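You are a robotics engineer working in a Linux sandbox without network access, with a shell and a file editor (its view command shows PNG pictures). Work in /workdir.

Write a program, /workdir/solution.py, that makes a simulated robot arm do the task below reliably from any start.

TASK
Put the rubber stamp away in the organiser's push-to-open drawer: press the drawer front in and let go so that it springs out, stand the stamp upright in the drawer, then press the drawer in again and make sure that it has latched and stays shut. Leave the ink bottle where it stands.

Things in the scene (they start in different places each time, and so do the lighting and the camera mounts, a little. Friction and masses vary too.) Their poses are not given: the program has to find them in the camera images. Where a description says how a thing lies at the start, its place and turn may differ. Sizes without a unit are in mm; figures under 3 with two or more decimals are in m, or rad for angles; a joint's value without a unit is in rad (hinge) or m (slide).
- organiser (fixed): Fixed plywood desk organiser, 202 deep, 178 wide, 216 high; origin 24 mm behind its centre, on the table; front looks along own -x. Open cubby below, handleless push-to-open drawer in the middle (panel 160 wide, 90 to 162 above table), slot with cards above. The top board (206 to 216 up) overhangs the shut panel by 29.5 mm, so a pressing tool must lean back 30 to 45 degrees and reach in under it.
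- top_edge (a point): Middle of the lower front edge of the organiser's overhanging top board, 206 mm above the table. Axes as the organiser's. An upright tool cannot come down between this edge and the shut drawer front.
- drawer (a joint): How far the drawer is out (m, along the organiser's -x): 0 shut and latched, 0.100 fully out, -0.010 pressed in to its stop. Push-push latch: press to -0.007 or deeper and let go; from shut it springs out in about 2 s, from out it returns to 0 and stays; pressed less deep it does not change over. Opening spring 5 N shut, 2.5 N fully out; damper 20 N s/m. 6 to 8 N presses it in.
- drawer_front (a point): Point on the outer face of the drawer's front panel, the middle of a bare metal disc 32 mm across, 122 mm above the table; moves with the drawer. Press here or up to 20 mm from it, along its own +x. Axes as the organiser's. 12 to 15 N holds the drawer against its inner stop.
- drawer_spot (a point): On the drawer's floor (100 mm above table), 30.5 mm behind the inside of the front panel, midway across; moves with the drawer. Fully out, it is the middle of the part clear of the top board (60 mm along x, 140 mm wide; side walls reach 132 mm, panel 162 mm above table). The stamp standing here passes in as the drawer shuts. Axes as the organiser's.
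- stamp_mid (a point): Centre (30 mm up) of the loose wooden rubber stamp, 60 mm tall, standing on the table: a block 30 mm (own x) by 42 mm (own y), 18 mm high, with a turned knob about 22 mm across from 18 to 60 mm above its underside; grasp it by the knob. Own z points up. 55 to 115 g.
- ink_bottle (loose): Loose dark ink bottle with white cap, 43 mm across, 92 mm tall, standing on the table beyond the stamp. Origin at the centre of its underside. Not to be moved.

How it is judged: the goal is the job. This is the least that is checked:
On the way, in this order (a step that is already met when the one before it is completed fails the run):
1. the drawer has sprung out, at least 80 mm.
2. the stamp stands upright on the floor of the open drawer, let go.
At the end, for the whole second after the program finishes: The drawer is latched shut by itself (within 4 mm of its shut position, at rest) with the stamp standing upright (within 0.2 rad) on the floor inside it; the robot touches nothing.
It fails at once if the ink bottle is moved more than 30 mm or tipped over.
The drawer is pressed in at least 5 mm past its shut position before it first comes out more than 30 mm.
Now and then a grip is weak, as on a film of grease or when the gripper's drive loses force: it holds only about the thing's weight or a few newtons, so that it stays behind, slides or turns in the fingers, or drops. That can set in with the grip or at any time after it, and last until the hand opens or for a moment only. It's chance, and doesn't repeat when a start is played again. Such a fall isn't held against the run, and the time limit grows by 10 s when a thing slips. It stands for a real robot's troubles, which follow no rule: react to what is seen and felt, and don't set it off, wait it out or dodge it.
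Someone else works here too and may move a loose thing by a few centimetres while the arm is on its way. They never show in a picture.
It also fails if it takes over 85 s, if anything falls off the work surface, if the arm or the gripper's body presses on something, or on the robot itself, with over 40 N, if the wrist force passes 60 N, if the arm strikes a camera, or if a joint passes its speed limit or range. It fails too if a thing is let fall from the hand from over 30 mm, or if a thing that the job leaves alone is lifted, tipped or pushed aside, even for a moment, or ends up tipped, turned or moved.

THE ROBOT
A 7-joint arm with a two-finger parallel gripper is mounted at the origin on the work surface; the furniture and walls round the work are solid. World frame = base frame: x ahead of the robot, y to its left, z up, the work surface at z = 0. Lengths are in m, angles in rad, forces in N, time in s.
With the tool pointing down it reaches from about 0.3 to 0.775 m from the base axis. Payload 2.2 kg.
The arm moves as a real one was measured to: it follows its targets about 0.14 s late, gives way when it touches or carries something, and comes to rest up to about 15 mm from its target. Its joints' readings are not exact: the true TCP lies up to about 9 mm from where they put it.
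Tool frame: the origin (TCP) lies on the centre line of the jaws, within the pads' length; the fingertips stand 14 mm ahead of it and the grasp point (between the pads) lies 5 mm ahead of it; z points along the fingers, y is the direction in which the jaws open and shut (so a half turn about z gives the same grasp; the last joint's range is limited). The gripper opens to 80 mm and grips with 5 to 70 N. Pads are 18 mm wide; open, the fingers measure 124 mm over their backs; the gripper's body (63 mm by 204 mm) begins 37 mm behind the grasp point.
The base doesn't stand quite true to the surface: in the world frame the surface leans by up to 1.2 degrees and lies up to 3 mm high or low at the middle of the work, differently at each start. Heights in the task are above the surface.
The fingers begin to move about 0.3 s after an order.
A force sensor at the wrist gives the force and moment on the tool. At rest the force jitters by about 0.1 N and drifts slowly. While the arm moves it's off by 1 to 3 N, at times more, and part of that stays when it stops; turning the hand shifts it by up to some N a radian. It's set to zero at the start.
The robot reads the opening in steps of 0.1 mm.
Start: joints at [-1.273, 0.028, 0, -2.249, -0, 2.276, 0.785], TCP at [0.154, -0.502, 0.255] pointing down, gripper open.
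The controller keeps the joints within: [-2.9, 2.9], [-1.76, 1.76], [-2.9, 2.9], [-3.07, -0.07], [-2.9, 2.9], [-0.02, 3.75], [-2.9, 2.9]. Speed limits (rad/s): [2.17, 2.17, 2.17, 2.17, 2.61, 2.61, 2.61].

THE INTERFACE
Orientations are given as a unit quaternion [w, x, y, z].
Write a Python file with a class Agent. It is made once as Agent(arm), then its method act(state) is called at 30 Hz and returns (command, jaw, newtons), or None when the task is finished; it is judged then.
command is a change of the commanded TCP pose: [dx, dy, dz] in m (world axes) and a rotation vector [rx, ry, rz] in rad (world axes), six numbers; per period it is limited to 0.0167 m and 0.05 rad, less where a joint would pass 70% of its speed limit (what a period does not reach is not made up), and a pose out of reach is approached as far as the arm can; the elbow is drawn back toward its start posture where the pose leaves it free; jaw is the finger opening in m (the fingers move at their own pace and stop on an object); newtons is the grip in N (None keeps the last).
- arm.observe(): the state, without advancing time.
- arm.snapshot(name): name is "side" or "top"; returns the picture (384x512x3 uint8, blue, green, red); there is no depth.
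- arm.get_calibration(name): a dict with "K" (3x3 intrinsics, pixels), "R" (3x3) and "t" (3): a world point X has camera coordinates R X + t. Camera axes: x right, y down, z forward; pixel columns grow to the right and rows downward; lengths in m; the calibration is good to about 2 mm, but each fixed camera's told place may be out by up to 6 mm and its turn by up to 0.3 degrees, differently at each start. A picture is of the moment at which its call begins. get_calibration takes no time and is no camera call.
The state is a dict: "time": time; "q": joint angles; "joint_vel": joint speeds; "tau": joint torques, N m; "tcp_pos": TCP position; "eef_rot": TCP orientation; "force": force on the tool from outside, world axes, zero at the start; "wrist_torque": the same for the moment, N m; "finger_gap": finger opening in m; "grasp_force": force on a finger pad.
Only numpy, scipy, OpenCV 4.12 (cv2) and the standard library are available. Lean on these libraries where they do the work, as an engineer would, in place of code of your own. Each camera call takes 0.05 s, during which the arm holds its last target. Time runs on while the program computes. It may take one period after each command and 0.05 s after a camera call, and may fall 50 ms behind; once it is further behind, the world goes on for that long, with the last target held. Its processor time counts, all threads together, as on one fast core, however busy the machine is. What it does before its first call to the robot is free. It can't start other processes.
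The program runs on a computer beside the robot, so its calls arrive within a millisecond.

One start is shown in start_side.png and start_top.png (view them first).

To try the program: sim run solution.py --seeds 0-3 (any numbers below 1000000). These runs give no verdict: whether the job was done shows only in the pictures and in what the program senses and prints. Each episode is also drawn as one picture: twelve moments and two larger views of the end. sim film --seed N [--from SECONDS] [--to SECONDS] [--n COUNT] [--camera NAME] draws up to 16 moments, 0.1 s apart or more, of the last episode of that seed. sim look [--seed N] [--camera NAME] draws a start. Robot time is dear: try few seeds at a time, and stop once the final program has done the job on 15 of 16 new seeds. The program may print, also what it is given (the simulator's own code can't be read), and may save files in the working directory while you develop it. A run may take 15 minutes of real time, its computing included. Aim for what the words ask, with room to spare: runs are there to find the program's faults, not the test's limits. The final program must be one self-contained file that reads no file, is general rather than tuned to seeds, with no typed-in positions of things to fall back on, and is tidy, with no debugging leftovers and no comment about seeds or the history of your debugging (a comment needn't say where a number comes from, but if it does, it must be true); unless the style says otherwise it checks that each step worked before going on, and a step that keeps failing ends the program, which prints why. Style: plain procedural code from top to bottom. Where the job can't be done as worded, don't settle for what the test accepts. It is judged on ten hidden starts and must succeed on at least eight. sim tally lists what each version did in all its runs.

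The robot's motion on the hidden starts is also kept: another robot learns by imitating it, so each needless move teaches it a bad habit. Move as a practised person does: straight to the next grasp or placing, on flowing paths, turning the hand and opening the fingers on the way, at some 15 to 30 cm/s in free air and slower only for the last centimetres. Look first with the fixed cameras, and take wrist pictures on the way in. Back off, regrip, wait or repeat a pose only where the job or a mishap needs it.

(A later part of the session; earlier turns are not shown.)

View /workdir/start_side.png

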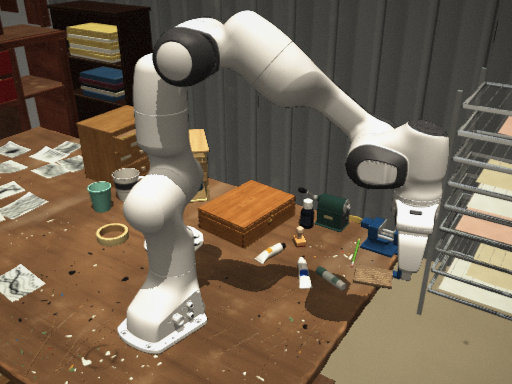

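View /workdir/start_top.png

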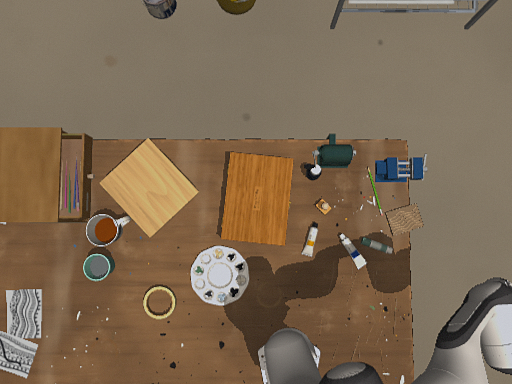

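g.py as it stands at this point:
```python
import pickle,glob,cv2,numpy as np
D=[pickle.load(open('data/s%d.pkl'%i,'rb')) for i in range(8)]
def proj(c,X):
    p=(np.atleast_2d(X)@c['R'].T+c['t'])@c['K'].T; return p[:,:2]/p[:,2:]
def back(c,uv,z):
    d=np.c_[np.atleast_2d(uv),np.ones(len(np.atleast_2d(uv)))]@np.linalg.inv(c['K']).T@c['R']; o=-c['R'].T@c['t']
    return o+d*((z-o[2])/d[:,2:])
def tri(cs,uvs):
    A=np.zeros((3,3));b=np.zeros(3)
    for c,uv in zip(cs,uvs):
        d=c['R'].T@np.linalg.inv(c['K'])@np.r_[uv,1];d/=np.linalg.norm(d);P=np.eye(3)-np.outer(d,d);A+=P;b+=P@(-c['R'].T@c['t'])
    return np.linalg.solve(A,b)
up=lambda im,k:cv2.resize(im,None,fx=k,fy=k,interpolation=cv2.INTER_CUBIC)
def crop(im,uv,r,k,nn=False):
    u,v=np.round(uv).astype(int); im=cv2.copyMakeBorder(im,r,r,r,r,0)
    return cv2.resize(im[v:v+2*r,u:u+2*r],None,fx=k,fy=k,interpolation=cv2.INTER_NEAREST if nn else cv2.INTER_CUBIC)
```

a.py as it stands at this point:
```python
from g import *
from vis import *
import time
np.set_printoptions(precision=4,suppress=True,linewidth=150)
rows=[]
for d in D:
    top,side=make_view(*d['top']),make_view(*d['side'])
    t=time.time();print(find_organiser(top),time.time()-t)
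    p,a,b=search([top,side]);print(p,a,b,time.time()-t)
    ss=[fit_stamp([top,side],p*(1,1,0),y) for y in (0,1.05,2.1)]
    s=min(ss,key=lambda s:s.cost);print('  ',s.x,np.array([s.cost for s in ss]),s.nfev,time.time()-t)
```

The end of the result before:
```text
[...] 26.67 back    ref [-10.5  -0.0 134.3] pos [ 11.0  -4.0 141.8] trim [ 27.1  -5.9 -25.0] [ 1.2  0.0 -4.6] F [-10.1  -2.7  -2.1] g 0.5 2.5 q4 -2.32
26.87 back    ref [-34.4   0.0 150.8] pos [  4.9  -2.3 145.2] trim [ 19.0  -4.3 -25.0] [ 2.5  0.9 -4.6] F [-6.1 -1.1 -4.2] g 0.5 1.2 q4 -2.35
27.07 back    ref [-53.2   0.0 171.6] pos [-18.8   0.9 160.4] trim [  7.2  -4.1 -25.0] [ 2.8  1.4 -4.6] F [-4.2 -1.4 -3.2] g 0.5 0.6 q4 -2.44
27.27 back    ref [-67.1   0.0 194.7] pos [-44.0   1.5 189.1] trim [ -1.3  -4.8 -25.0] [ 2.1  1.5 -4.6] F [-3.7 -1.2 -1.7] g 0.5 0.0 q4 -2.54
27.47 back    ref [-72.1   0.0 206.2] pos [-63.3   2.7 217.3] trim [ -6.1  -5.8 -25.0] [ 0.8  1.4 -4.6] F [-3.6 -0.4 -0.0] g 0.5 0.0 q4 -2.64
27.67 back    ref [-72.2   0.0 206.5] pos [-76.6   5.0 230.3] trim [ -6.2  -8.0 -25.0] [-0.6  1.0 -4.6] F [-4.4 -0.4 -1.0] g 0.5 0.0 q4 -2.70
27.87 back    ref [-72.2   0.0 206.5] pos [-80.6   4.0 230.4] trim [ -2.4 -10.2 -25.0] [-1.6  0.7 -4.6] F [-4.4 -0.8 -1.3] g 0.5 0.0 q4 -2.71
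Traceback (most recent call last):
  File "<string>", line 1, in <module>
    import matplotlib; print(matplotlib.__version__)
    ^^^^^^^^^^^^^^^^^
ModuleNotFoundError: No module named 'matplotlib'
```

```bash
cd /workdir; cat > a.py <<'E'
from g import *
np.set_printoptions(precision=2,suppress=True,linewidth=200,sign=' ',floatmode='fixed')
info,log,snaps=pickle.load(open('data/run_182622.pkl','rb'))
for l in log[::6]:
    if l['time']<11 or 15<l['time']<19 or 21<l['time']<24: print('%.2f'%l['time'],l['q'],l['joint_vel']/[2.17,2.17,2.17,2.17,2.61,2.61,2.61],l['ref'][3:])
T=[]
for n,tag,st,im,cal in snaps[2:]:
    T.append(crop(im,proj(cal,st['tcp_pos']+(0,0,.03))[0],55,3.5))
T=T[0::2]+T[1::2];n=len(T)//2;print(n)
T=T[1:5]+T[n+1:n+5]+T[5:9]+T[n+5:n+9]
cv2.imwrite('pics/z.png',np.vstack([np.hstack(T[i:i+4]) for i in range(0,16,4)]))
E
python3 a.py
```

View /workdir/pics/z.png

```text
0.00 [-1.27  0.03  0.00 -2.25 -0.00  2.28  0.79] [-0.00 -0.00 -0.00  0.00  0.00  0.00  0.00] [-1.27  0.00]
0.47 [-1.27  0.03  0.00 -2.25 -0.00  2.28  0.79] [ 0.02 -0.00  0.03 -0.01  0.00  0.00  0.00] [-1.23  0.01]
0.67 [-1.25  0.02  0.02 -2.27  0.00  2.29  0.78] [ 0.07 -0.03  0.07 -0.08 -0.00  0.07 -0.03] [-1.14  0.04]
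0.87 [-1.21 -0.01  0.06 -2.32 -0.00  2.34  0.76] [ 0.13 -0.13  0.10 -0.17 -0.00  0.09 -0.05] [-1.01  0.07]
1.07 [-1.15 -0.08  0.11 -2.40  0.01  2.39  0.73] [ 0.15 -0.17  0.09 -0.19  0.04  0.09 -0.09] [-0.89  0.10]
1.27 [-1.08 -0.15  0.14 -2.48  0.04  2.44  0.67] [ 0.16 -0.15  0.06 -0.18  0.07  0.10 -0.12] [-0.76  0.13]
1.47 [-1.00 -0.20  0.16 -2.55  0.08  2.49  0.60] [ 0.18 -0.10  0.04 -0.14  0.08  0.10 -0.13] [-0.63  0.17]
1.67 [-0.92 -0.24  0.17 -2.61  0.12  2.54  0.53] [ 0.21 -0.07  0.03 -0.12  0.09  0.10 -0.14] [-0.49  0.20]
1.87 [-0.82 -0.26  0.18 -2.65  0.17  2.60  0.45] [ 0.24 -0.06  0.01 -0.11  0.10  0.10 -0.15] [-0.35  0.24]
2.07 [-0.72 -0.29  0.18 -2.70  0.23  2.65  0.37] [ 0.26 -0.06 -0.00 -0.11  0.12  0.10 -0.17] [-0.21  0.28]
2.27 [-0.60 -0.32  0.18 -2.75  0.29  2.70  0.28] [ 0.29 -0.05 -0.02 -0.11  0.14  0.11 -0.18] [-0.08  0.32]
2.47 [-0.47 -0.34  0.16 -2.80  0.37  2.76  0.18] [ 0.33 -0.04 -0.06 -0.11  0.17  0.12 -0.21] [ 0.06  0.37]
2.67 [-0.31 -0.35  0.13 -2.84  0.48  2.83  0.07] [ 0.38 -0.01 -0.09 -0.10  0.22  0.13 -0.23] [ 0.19  0.41]
2.87 [-0.13 -0.35  0.08 -2.88  0.61  2.90 -0.06] [ 0.47  0.00 -0.14 -0.08  0.30  0.15 -0.28] [ 0.32  0.46]
3.07 [ 0.11 -0.35 -0.01 -2.91  0.81  2.99 -0.24] [ 0.64  0.01 -0.29 -0.04  0.46  0.17 -0.41] [ 0.43  0.51]
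3.27 [ 0.41 -0.33 -0.17 -2.91  1.09  3.07 -0.50] [ 0.70  0.07 -0.42  0.05  0.63  0.15 -0.59] [ 0.53  0.57]
3.47 [ 0.65 -0.29 -0.32 -2.85  1.44  3.11 -0.84] [ 0.35  0.14 -0.22  0.19  0.69 -0.00 -0.68] [ 0.61  0.64]
3.67 [ 0.72 -0.21 -0.35 -2.76  1.80  3.09 -1.20] [ 0.03  0.22  0.02  0.22  0.68 -0.13 -0.70] [ 0.67  0.71]
3.87 [ 0.72 -0.10 -0.34 -2.66  2.16  2.99 -1.56] [ 0.00  0.31  0.03  0.22  0.63 -0.23 -0.62] [ 0.70  0.77]
4.07 [ 0.72  0.04 -0.32 -2.56  2.37  2.89 -1.75] [ 0.00  0.32  0.04  0.25  0.15 -0.12 -0.09] [ 0.70  0.78]
4.27 [ 0.72  0.16 -0.31 -2.47  2.39  2.87 -1.75] [-0.00  0.17  0.02  0.16  0.01 -0.01 -0.00] [ 0.70  0.79]
4.47 [ 0.72  0.20 -0.30 -2.43  2.39  2.87 -1.75] [ 0.00  0.04  0.00  0.04  0.00  0.00  0.01] [ 0.70  0.79]
4.67 [ 0.72  0.20 -0.30 -2.41  2.39  2.87 -1.75] [ 0.01  0.01 -0.00  0.03  0.00 -0.00  0.02] [ 0.70  0.79]
4.87 [ 0.73  0.21 -0.30 -2.40  2.39  2.87 -1.74] [ 0.02  0.02 -0.00  0.04  0.00  0.00  0.02] [ 0.70  0.79]
5.07 [ 0.74  0.22 -0.31 -2.38  2.39  2.87 -1.72] [ 0.03  0.03 -0.02  0.04  0.00  0.00  0.02] [ 0.70  0.79]
5.27 [ 0.75  0.24 -0.32 -2.37  2.39  2.87 -1.71] [ 0.03  0.03 -0.02  0.04 -0.00  0.00  0.03] [ 0.70  0.79]
5.47 [ 0.76  0.25 -0.33 -2.35  2.39  2.87 -1.69] [ 0.03  0.03 -0.02  0.04 -0.02 -0.00  0.04] [ 0.70  0.79]
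5.67 [ 0.78  0.27 -0.34 -2.33  2.37  2.87 -1.67] [ 0.03  0.03 -0.02  0.04 -0.02  0.00  0.04] [ 0.70  0.79]
5.87 [ 0.79  0.28 -0.34 -2.32  2.36  2.87 -1.65] [ 0.03  0.03 -0.02  0.04 -0.02  0.00  0.04] [ 0.70  0.79]
6.07 [ 0.80  0.29 -0.35 -2.30  2.35  2.87 -1.63] [ 0.03  0.03 -0.02  0.04 -0.02  0.00  0.04] [ 0.70  0.79]
6.27 [ 0.82  0.31 -0.36 -2.28  2.34  2.87 -1.61] [ 0.03  0.03 -0.02  0.04 -0.02  0.00  0.04] [ 0.70  0.79]
6.47 [ 0.83  0.32 -0.37 -2.27  2.32  2.87 -1.58] [ 0.03  0.03 -0.02  0.04 -0.03  0.01  0.04] [ 0.70  0.79]
6.67 [ 0.84  0.33 -0.38 -2.26  2.31  2.88 -1.56] [ 0.03  0.01 -0.02  0.01 -0.03  0.01  0.04] [ 0.70  0.79]
6.87 [ 0.85  0.33 -0.39 -2.25  2.30  2.88 -1.54] [ 0.02  0.02 -0.02  0.03 -0.03  0.00  0.04] [ 0.70  0.79]
7.07 [ 0.86  0.34 -0.39 -2.24  2.29  2.88 -1.52] [ 0.03  0.02 -0.02  0.02 -0.01 -0.00  0.02] [ 0.70  0.79]
7.37 [ 0.88  0.35 -0.41 -2.24  2.29  2.88 -1.52] [ 0.02  0.00 -0.02  0.00  0.00 -0.00 -0.00] [ 0.70  0.79]
7.57 [ 0.89  0.35 -0.42 -2.25  2.29  2.88 -1.52] [ 0.05 -0.02 -0.06 -0.06 -0.00 -0.00  0.00] [ 0.70  0.78]
7.77 [ 0.91  0.31 -0.45 -2.31  2.29  2.88 -1.54] [ 0.02 -0.19 -0.07 -0.25  0.02  0.00 -0.09] [ 0.69  0.76]
7.97 [ 0.91  0.18 -0.48 -2.44  2.29  2.93 -1.57] [-0.00 -0.40 -0.02 -0.30 -0.03  0.20 -0.00] [ 0.65  0.70]
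8.17 [ 0.91 -0.01 -0.48 -2.56  2.17  3.06 -1.47] [-0.00 -0.44 -0.00 -0.26 -0.49  0.29  0.50] [ 0.55  0.63]
8.37 [ 0.96 -0.17 -0.53 -2.66  1.86  3.19 -1.14] [ 0.23 -0.28 -0.23 -0.22 -0.66  0.17  0.68] [ 0.41  0.57]
8.57 [ 0.98 -0.25 -0.55 -2.76  1.51  3.23 -0.78] [-0.20 -0.07  0.18 -0.20 -0.64  0.00  0.71] [ 0.27  0.52]
8.77 [ 0.77 -0.26 -0.37 -2.83  1.23  3.21 -0.44] [-0.65  0.00  0.56 -0.11 -0.46 -0.08  0.57] [ 0.12  0.48]
8.97 [ 0.47 -0.26 -0.12 -2.86  1.01  3.16 -0.16] [-0.72 -0.03  0.57 -0.05 -0.40 -0.10  0.52] [-0.03  0.44]
9.17 [ 0.16 -0.28  0.11 -2.88  0.80  3.09  0.09] [-0.71 -0.08  0.44 -0.01 -0.40 -0.20  0.44] [-0.18  0.40]
9.37 [-0.13 -0.33  0.25 -2.88  0.60  2.97  0.29] [-0.62 -0.09  0.23  0.01 -0.34 -0.20  0.32] [-0.33  0.36]
9.57 [-0.36 -0.35  0.32 -2.85  0.44  2.89  0.44] [-0.43 -0.00  0.12  0.07 -0.26 -0.12  0.27] [-0.47  0.33]
9.77 [-0.51 -0.34  0.36 -2.82  0.32  2.84  0.58] [-0.29  0.05  0.05  0.08 -0.21 -0.04  0.25] [-0.59  0.30]
9.97 [-0.62 -0.29  0.37 -2.78  0.22  2.84  0.70] [-0.22  0.19 -0.00  0.12 -0.18  0.00  0.19] [-0.69  0.28]
10.17 [-0.70 -0.18  0.35 -2.72  0.12  2.86  0.77] [-0.14  0.30 -0.10  0.15 -0.17  0.09  0.10] [-0.75  0.26]
10.37 [-0.74 -0.03  0.29 -2.65  0.04  2.93  0.81] [-0.04  0.38 -0.15  0.13 -0.16  0.18  0.04] [-0.76  0.26]
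10.57 [-0.75  0.12  0.24 -2.61 -0.03  3.02  0.83] [ 0.01  0.28 -0.08  0.07 -0.09  0.14  0.03] [-0.76  0.26]
10.77 [-0.72  0.19  0.21 -2.60 -0.06  3.07  0.85] [ 0.10  0.05 -0.07  0.01 -0.03  0.03  0.05] [-0.76  0.26]
10.97 [-0.68  0.20  0.18 -2.59 -0.07  3.07  0.87] [ 0.09 -0.01 -0.06  0.00 -0.02  0.00  0.04] [-0.76  0.26]
15.17 [-0.51  0.44  0.01 -2.56 -0.07  3.30  0.89] [-0.00 -0.03  0.00 -0.01  0.00 -0.01  0.00] [-0.76  0.26]
15.37 [-0.51  0.40  0.01 -2.57 -0.07  3.27  0.89] [ 0.00 -0.18  0.02 -0.04  0.01 -0.13  0.00] [-0.76  0.26]
15.57 [-0.52  0.28  0.04 -2.59 -0.05  3.16  0.89] [-0.06 -0.39  0.12 -0.06  0.09 -0.28 -0.04] [-0.75  0.26]
15.77 [-0.54  0.09  0.08 -2.62  0.01  2.99  0.85] [-0.00 -0.46  0.07 -0.08  0.10 -0.32 -0.09] [-0.71  0.26]
15.97 [-0.52 -0.10  0.11 -2.65  0.05  2.85  0.80] [ 0.09 -0.37  0.04 -0.10  0.08 -0.23 -0.10] [-0.62  0.26]
16.17 [-0.46 -0.22  0.12 -2.70  0.10  2.76  0.74] [ 0.21 -0.20  0.01 -0.09  0.08 -0.11 -0.12] [-0.48  0.26]
16.37 [-0.36 -0.27  0.12 -2.72  0.14  2.72  0.67] [ 0.20 -0.07 -0.00 -0.03  0.07 -0.06 -0.16] [-0.34  0.26]
16.57 [-0.28 -0.30  0.12 -2.73  0.17  2.68  0.58] [ 0.19 -0.04 -0.01 -0.00  0.05 -0.06 -0.17] [-0.19  0.26]
16.77 [-0.20 -0.31  0.11 -2.73  0.19  2.65  0.49] [ 0.20 -0.04 -0.03  0.00  0.06 -0.07 -0.19] [-0.03  0.26]
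16.97 [-0.11 -0.32  0.10 -2.72  0.23  2.61  0.39] [ 0.20 -0.01 -0.03  0.04  0.06 -0.07 -0.19] [ 0.12  0.26]
17.17 [-0.02 -0.32  0.09 -2.69  0.26  2.58  0.30] [ 0.19  0.00 -0.01  0.05  0.06 -0.05 -0.18] [ 0.27  0.26]
17.37 [ 0.06 -0.32  0.09 -2.67  0.29  2.56  0.21] [ 0.18  0.00 -0.00  0.05  0.05 -0.04 -0.16] [ 0.41  0.26]
17.57 [ 0.14 -0.31  0.09 -2.65  0.31  2.54  0.13] [ 0.18  0.07 -0.00  0.08  0.04 -0.02 -0.14] [ 0.54  0.26]
17.77 [ 0.22 -0.26  0.09 -2.60  0.33  2.54  0.07] [ 0.16  0.14  0.03  0.12  0.02  0.00 -0.08] [ 0.65  0.26]
17.97 [ 0.28 -0.20  0.11 -2.55  0.34  2.54  0.06] [ 0.13  0.16  0.07  0.13  0.00  0.02  0.00] [ 0.70  0.26]
18.17 [ 0.32 -0.13  0.13 -2.51  0.34  2.58  0.06] [ 0.07  0.14  0.02  0.03  0.01  0.11  0.00] [ 0.70  0.26]
18.37 [ 0.34 -0.09  0.13 -2.51  0.34  2.62  0.06] [ 0.00  0.04 -0.00 -0.00  0.00  0.04 -0.00] [ 0.70  0.26]
18.67 [ 0.34 -0.09  0.12 -2.51  0.34  2.63  0.05] [ 0.01  0.00 -0.02  0.00 -0.00  0.00 -0.00] [ 0.70  0.26]
18.87 [ 0.35 -0.09  0.11 -2.51  0.35  2.65  0.05] [ 0.03  0.00 -0.02 -0.05  0.04  0.07 -0.04] [ 0.70  0.26]
21.17 [ 0.42  0.06  0.09 -2.54  0.55  2.87 -0.15] [-0.00 -0.02 -0.06 -0.01 -0.01 -0.22 -0.00] [ 0.70  0.26]
21.37 [ 0.41  0.03  0.07 -2.55  0.50  2.76 -0.11] [-0.02 -0.16 -0.05 -0.02 -0.15 -0.19  0.11] [ 0.70  0.26]
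21.57 [ 0.40 -0.10  0.05 -2.58  0.43  2.66 -0.06] [-0.03 -0.40 -0.03 -0.13 -0.10 -0.18  0.07] [ 0.70  0.26]
21.77 [ 0.39 -0.27  0.03 -2.66  0.40  2.60 -0.04] [-0.00 -0.34 -0.03 -0.23 -0.03 -0.04  0.01] [ 0.70  0.26]
21.97 [ 0.39 -0.36  0.03 -2.74  0.39  2.60 -0.04] [-0.00 -0.07 -0.01 -0.13  0.00  0.08  0.00] [ 0.70  0.30]
22.17 [ 0.43 -0.36 -0.00 -2.80  0.44  2.71 -0.09] [ 0.22  0.04 -0.16 -0.17  0.32  0.34 -0.29] [ 0.70  0.39]
22.37 [ 0.61 -0.31 -0.13 -2.86  0.73  2.91 -0.35] [ 0.57  0.16 -0.42 -0.06  0.68  0.30 -0.62] [ 0.70  0.47]
22.57 [ 0.84 -0.24 -0.31 -2.85  1.09  3.00 -0.69] [ 0.44  0.16 -0.34  0.08  0.69  0.08 -0.64] [ 0.70  0.51]
22.77 [ 0.96 -0.15 -0.40 -2.79  1.42  3.01 -1.00] [ 0.09  0.22 -0.08  0.19  0.45 -0.02 -0.45] [ 0.70  0.52]
23.07 [ 0.97 -0.04 -0.41 -2.70  1.54  2.99 -1.11] [ 0.00  0.08  0.01  0.08  0.15 -0.01 -0.12] [ 0.70  0.54]
23.27 [ 0.96 -0.02 -0.39 -2.66  1.65  2.98 -1.22] [-0.02  0.06  0.04  0.10  0.24 -0.03 -0.22] [ 0.70  0.58]
23.47 [ 0.94  0.02 -0.37 -2.62  1.77  2.97 -1.33] [-0.05  0.07  0.05  0.08  0.21 -0.03 -0.21] [ 0.70  0.62]
23.67 [ 0.92  0.04 -0.36 -2.58  1.87  2.95 -1.43] [-0.05  0.07  0.03  0.09  0.18 -0.04 -0.19] [ 0.70  0.66]
23.87 [ 0.90  0.07 -0.34 -2.55  1.96  2.93 -1.52] [-0.03  0.07  0.02  0.09  0.16 -0.04 -0.16] [ 0.70  0.69]
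9
```

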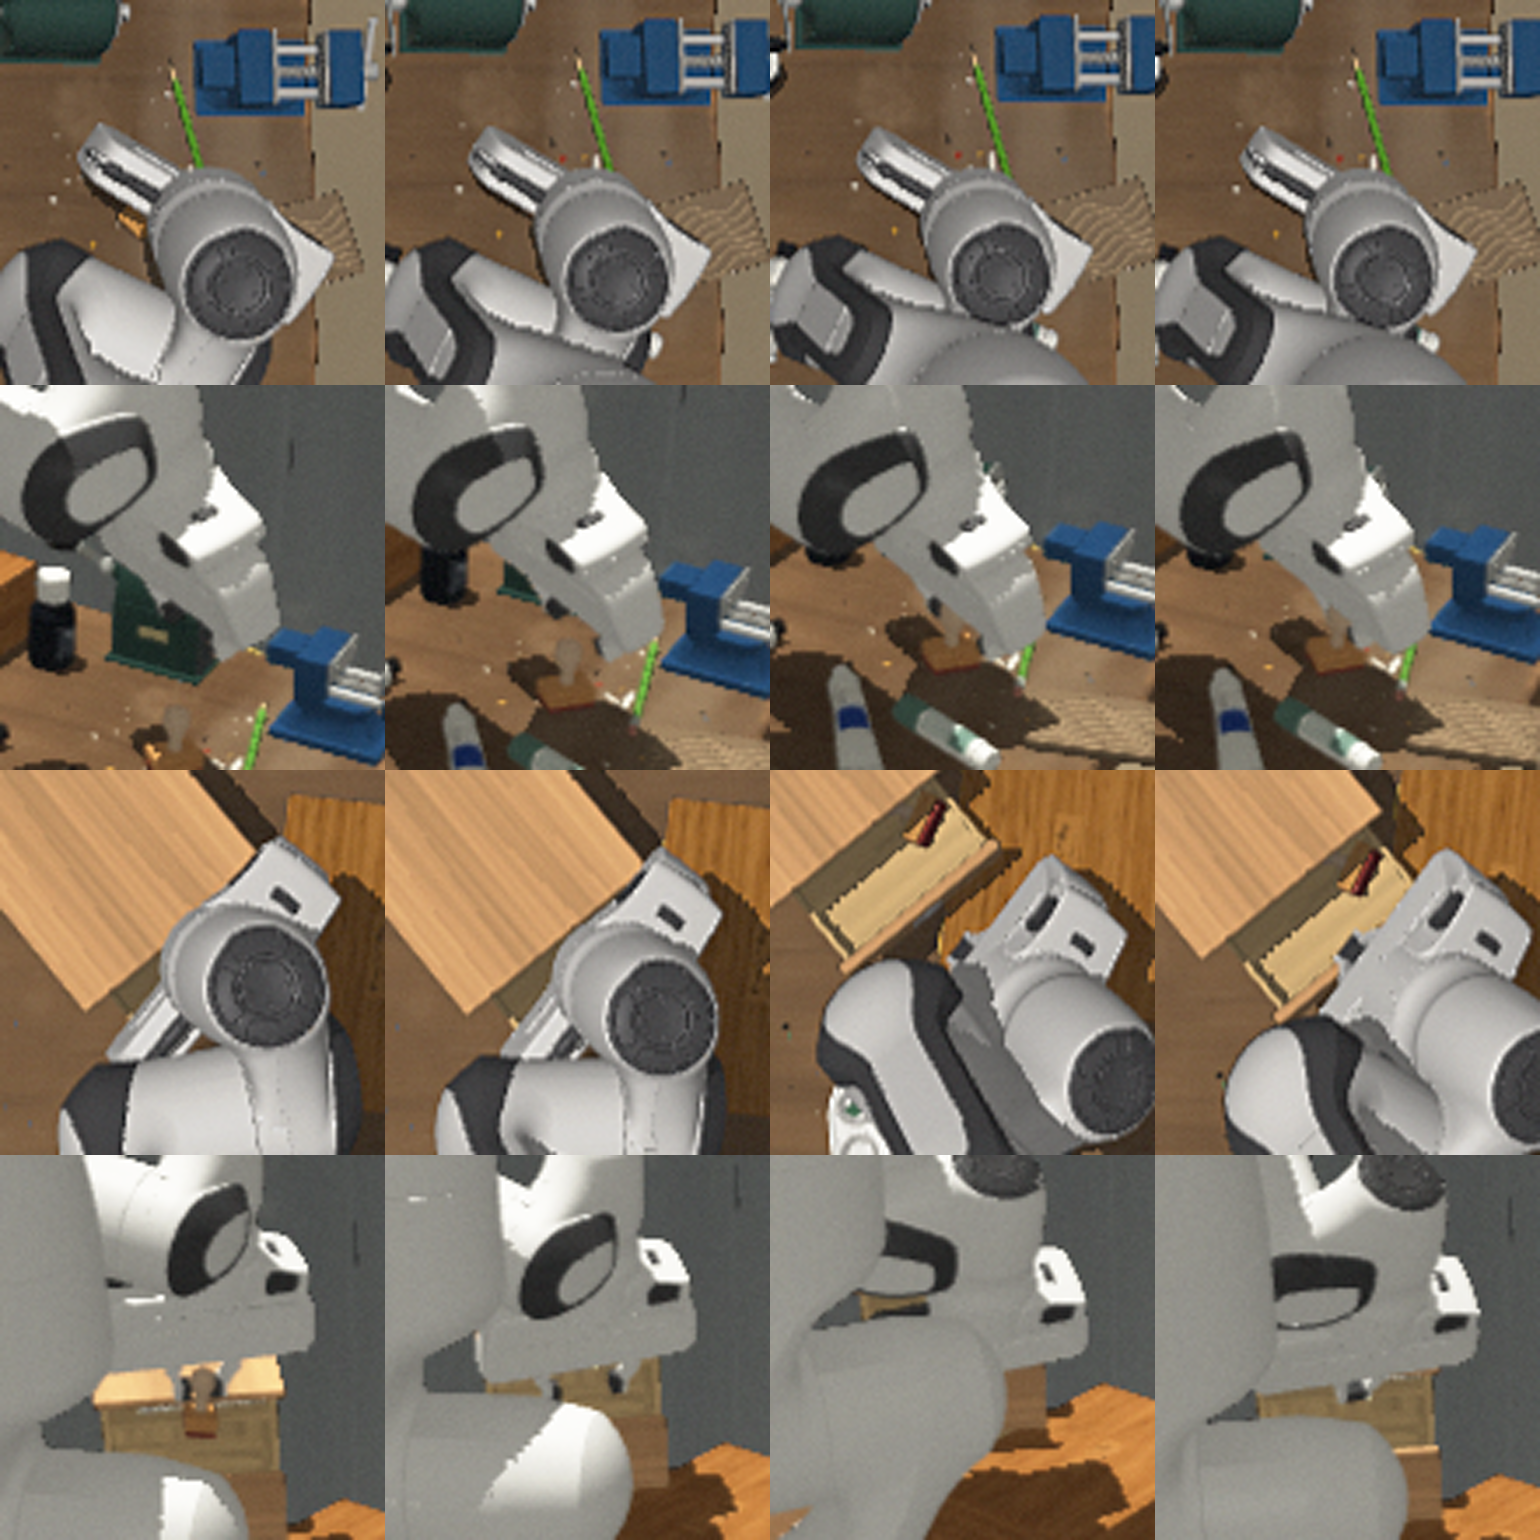

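```bash
cd /workdir; cat > kin.py <<'E'
import numpy as np
from scipy.spatial.transform import Rotation
DH=[(0,.333,0),(0,0,-np.pi/2),(0,.316,np.pi/2),(.0825,0,np.pi/2),(-.0825,.384,-np.pi/2),(0,0,np.pi/2),(.088,0,np.pi/2)]
Q0=np.array([-1.273,0.028,0,-2.249,0,2.276,0.785]);VM=np.array([2.17]*4+[2.61]*3)
LO=np.array([-2.9,-1.76,-2.9,-3.07,-2.9,-.02,-2.9]);HI=np.array([2.9,1.76,2.9,-.07,2.9,3.75,2.9])
TL=0.107+0.0984
def frames(q):
    T=np.eye(4);F=[]
    for (a,d,al),t in zip(DH,q):
        c,s,ca,sa=np.cos(t),np.sin(t),np.cos(al),np.sin(al)
        T=T@np.array([[c,-s,0,a],[s*ca,c*ca,-sa,-sa*d],[s*sa,c*sa,ca,ca*d],[0,0,0,1]]);F.append(T)
    return np.array(F)
RZ=Rotation.from_euler('z',-np.pi/4).as_matrix()
def fk(q):
    F=frames(q);p=F[6,:3,3]+TL*F[6,:3,2];Z=F[:,:3,2]
    return p,F[6,:3,:3]@RZ,np.vstack([np.cross(Z,p-F[:,:3,3]).T,Z.T])
def ctrl(q,dx,lam=0.02,k=0.05,it=3,W=1):
    p,R,J=fk(q);pt=p+dx[:3];Rt=Rotation.from_rotvec(dx[3:]).as_matrix()@R;qn=q.copy();w=np.array([1,1,1,W,W,W])
    for i in range(it):
        p,R,J=fk(qn);e=np.r_[pt-p,Rotation.from_matrix(Rt@R.T).as_rotvec()]*w;J=J*w[:,None]
        Jp=J.T@np.linalg.inv(J@J.T+lam**2*np.eye(6))
        d=Jp@e
        if i==0: d=d+(np.eye(7)-np.linalg.pinv(J)@J)@(k*(Q0-qn))
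        qn=np.clip(qn+d,LO,HI)
    d=qn-q;s=np.max(np.abs(d)*30/VM)/.7
    return q+d/max(1,s),s*.7
E
cat > a.py <<'E'
from kin import *
import pickle
np.set_printoptions(precision=3,suppress=True,linewidth=200,sign=' ',floatmode='fixed')
info,log,snaps=pickle.load(open('data/run_182622.pkl','rb'))
for l in log[::200]:
    p,R,J=fk(l['q']);print((p-l['tcp_pos'])*1e3,(Rotation.from_matrix(R)*Rotation.from_quat(l['eef_rot'],scalar_first=True).inv()).as_rotvec())
tool_rot=lambda y,l:Rotation.from_euler("ZYX",[y,-l,np.pi])
sp=log[0]['tcp_pos'];sr=Rotation.from_quat(log[0]['eef_rot'],scalar_first=True);C=[]
for l in log:
    turn=(Rotation.from_rotvec(l['trim'][3:])*tool_rot(*l['ref'][3:])*sr.inv()).as_rotvec();turn*=min(1,.048/(np.linalg.norm(turn)+1e-9))
    C.append(np.r_[l['sent']-sp,turn]);sp=l['sent'];sr=Rotation.from_rotvec(turn)*sr
Qm=np.array([l['q'] for l in log])
for lam in (.01,.05):
  for k in (0.01,.02,.033,.05,.1,.2):
    q=Qm[0].copy();Q=[]
    for c in C[:540]: q,_=ctrl(q,c,lam,k);Q.append(q)
    print(lam,k,np.sqrt(((np.array(Q)-Qm[5:545])**2).mean(0)))
E
python3 a.py
```

```text
[-0.000  0.000  0.200] [-0.000  0.000  0.000]
[-0.109 -0.080  0.147] [-0.000 -0.000  0.000]
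[-0.052  0.025  0.191] [-0.000  0.000  0.000]
[-0.041 -0.055  0.188] [-0.000 -0.000  0.000]
[-0.062 -0.098  0.163] [-0.000 -0.000  0.000]
0.01 0.01 [ 0.231  0.047  0.244  0.054  0.243  0.041  0.258]
0.01 0.02 [ 0.258  0.046  0.261  0.059  0.221  0.077  0.260]
0.01 0.033 [ 0.306  0.048  0.297  0.074  0.209  0.123  0.278]
0.01 0.05 [ 0.355  0.055  0.330  0.099  0.208  0.176  0.307]
0.01 0.1 [ 0.472  0.098  0.391  0.207  0.249  0.361  0.391]
0.01 0.2 [ 0.677  0.280  0.741  0.239  1.082  0.322  0.936]
0.05 0.01 [ 0.250  0.055  0.277  0.068  0.401  0.045  0.418]
0.05 0.02 [ 0.269  0.045  0.285  0.066  0.263  0.077  0.314]
0.05 0.033 [ 0.312  0.047  0.318  0.072  0.223  0.124  0.301]
0.05 0.05 [ 0.357  0.057  0.350  0.092  0.215  0.181  0.322]
0.05 0.1 [ 0.483  0.113  0.422  0.196  0.251  0.387  0.394]
0.05 0.2 [ 0.660  0.268  0.711  0.242  1.124  0.333  0.986]
```

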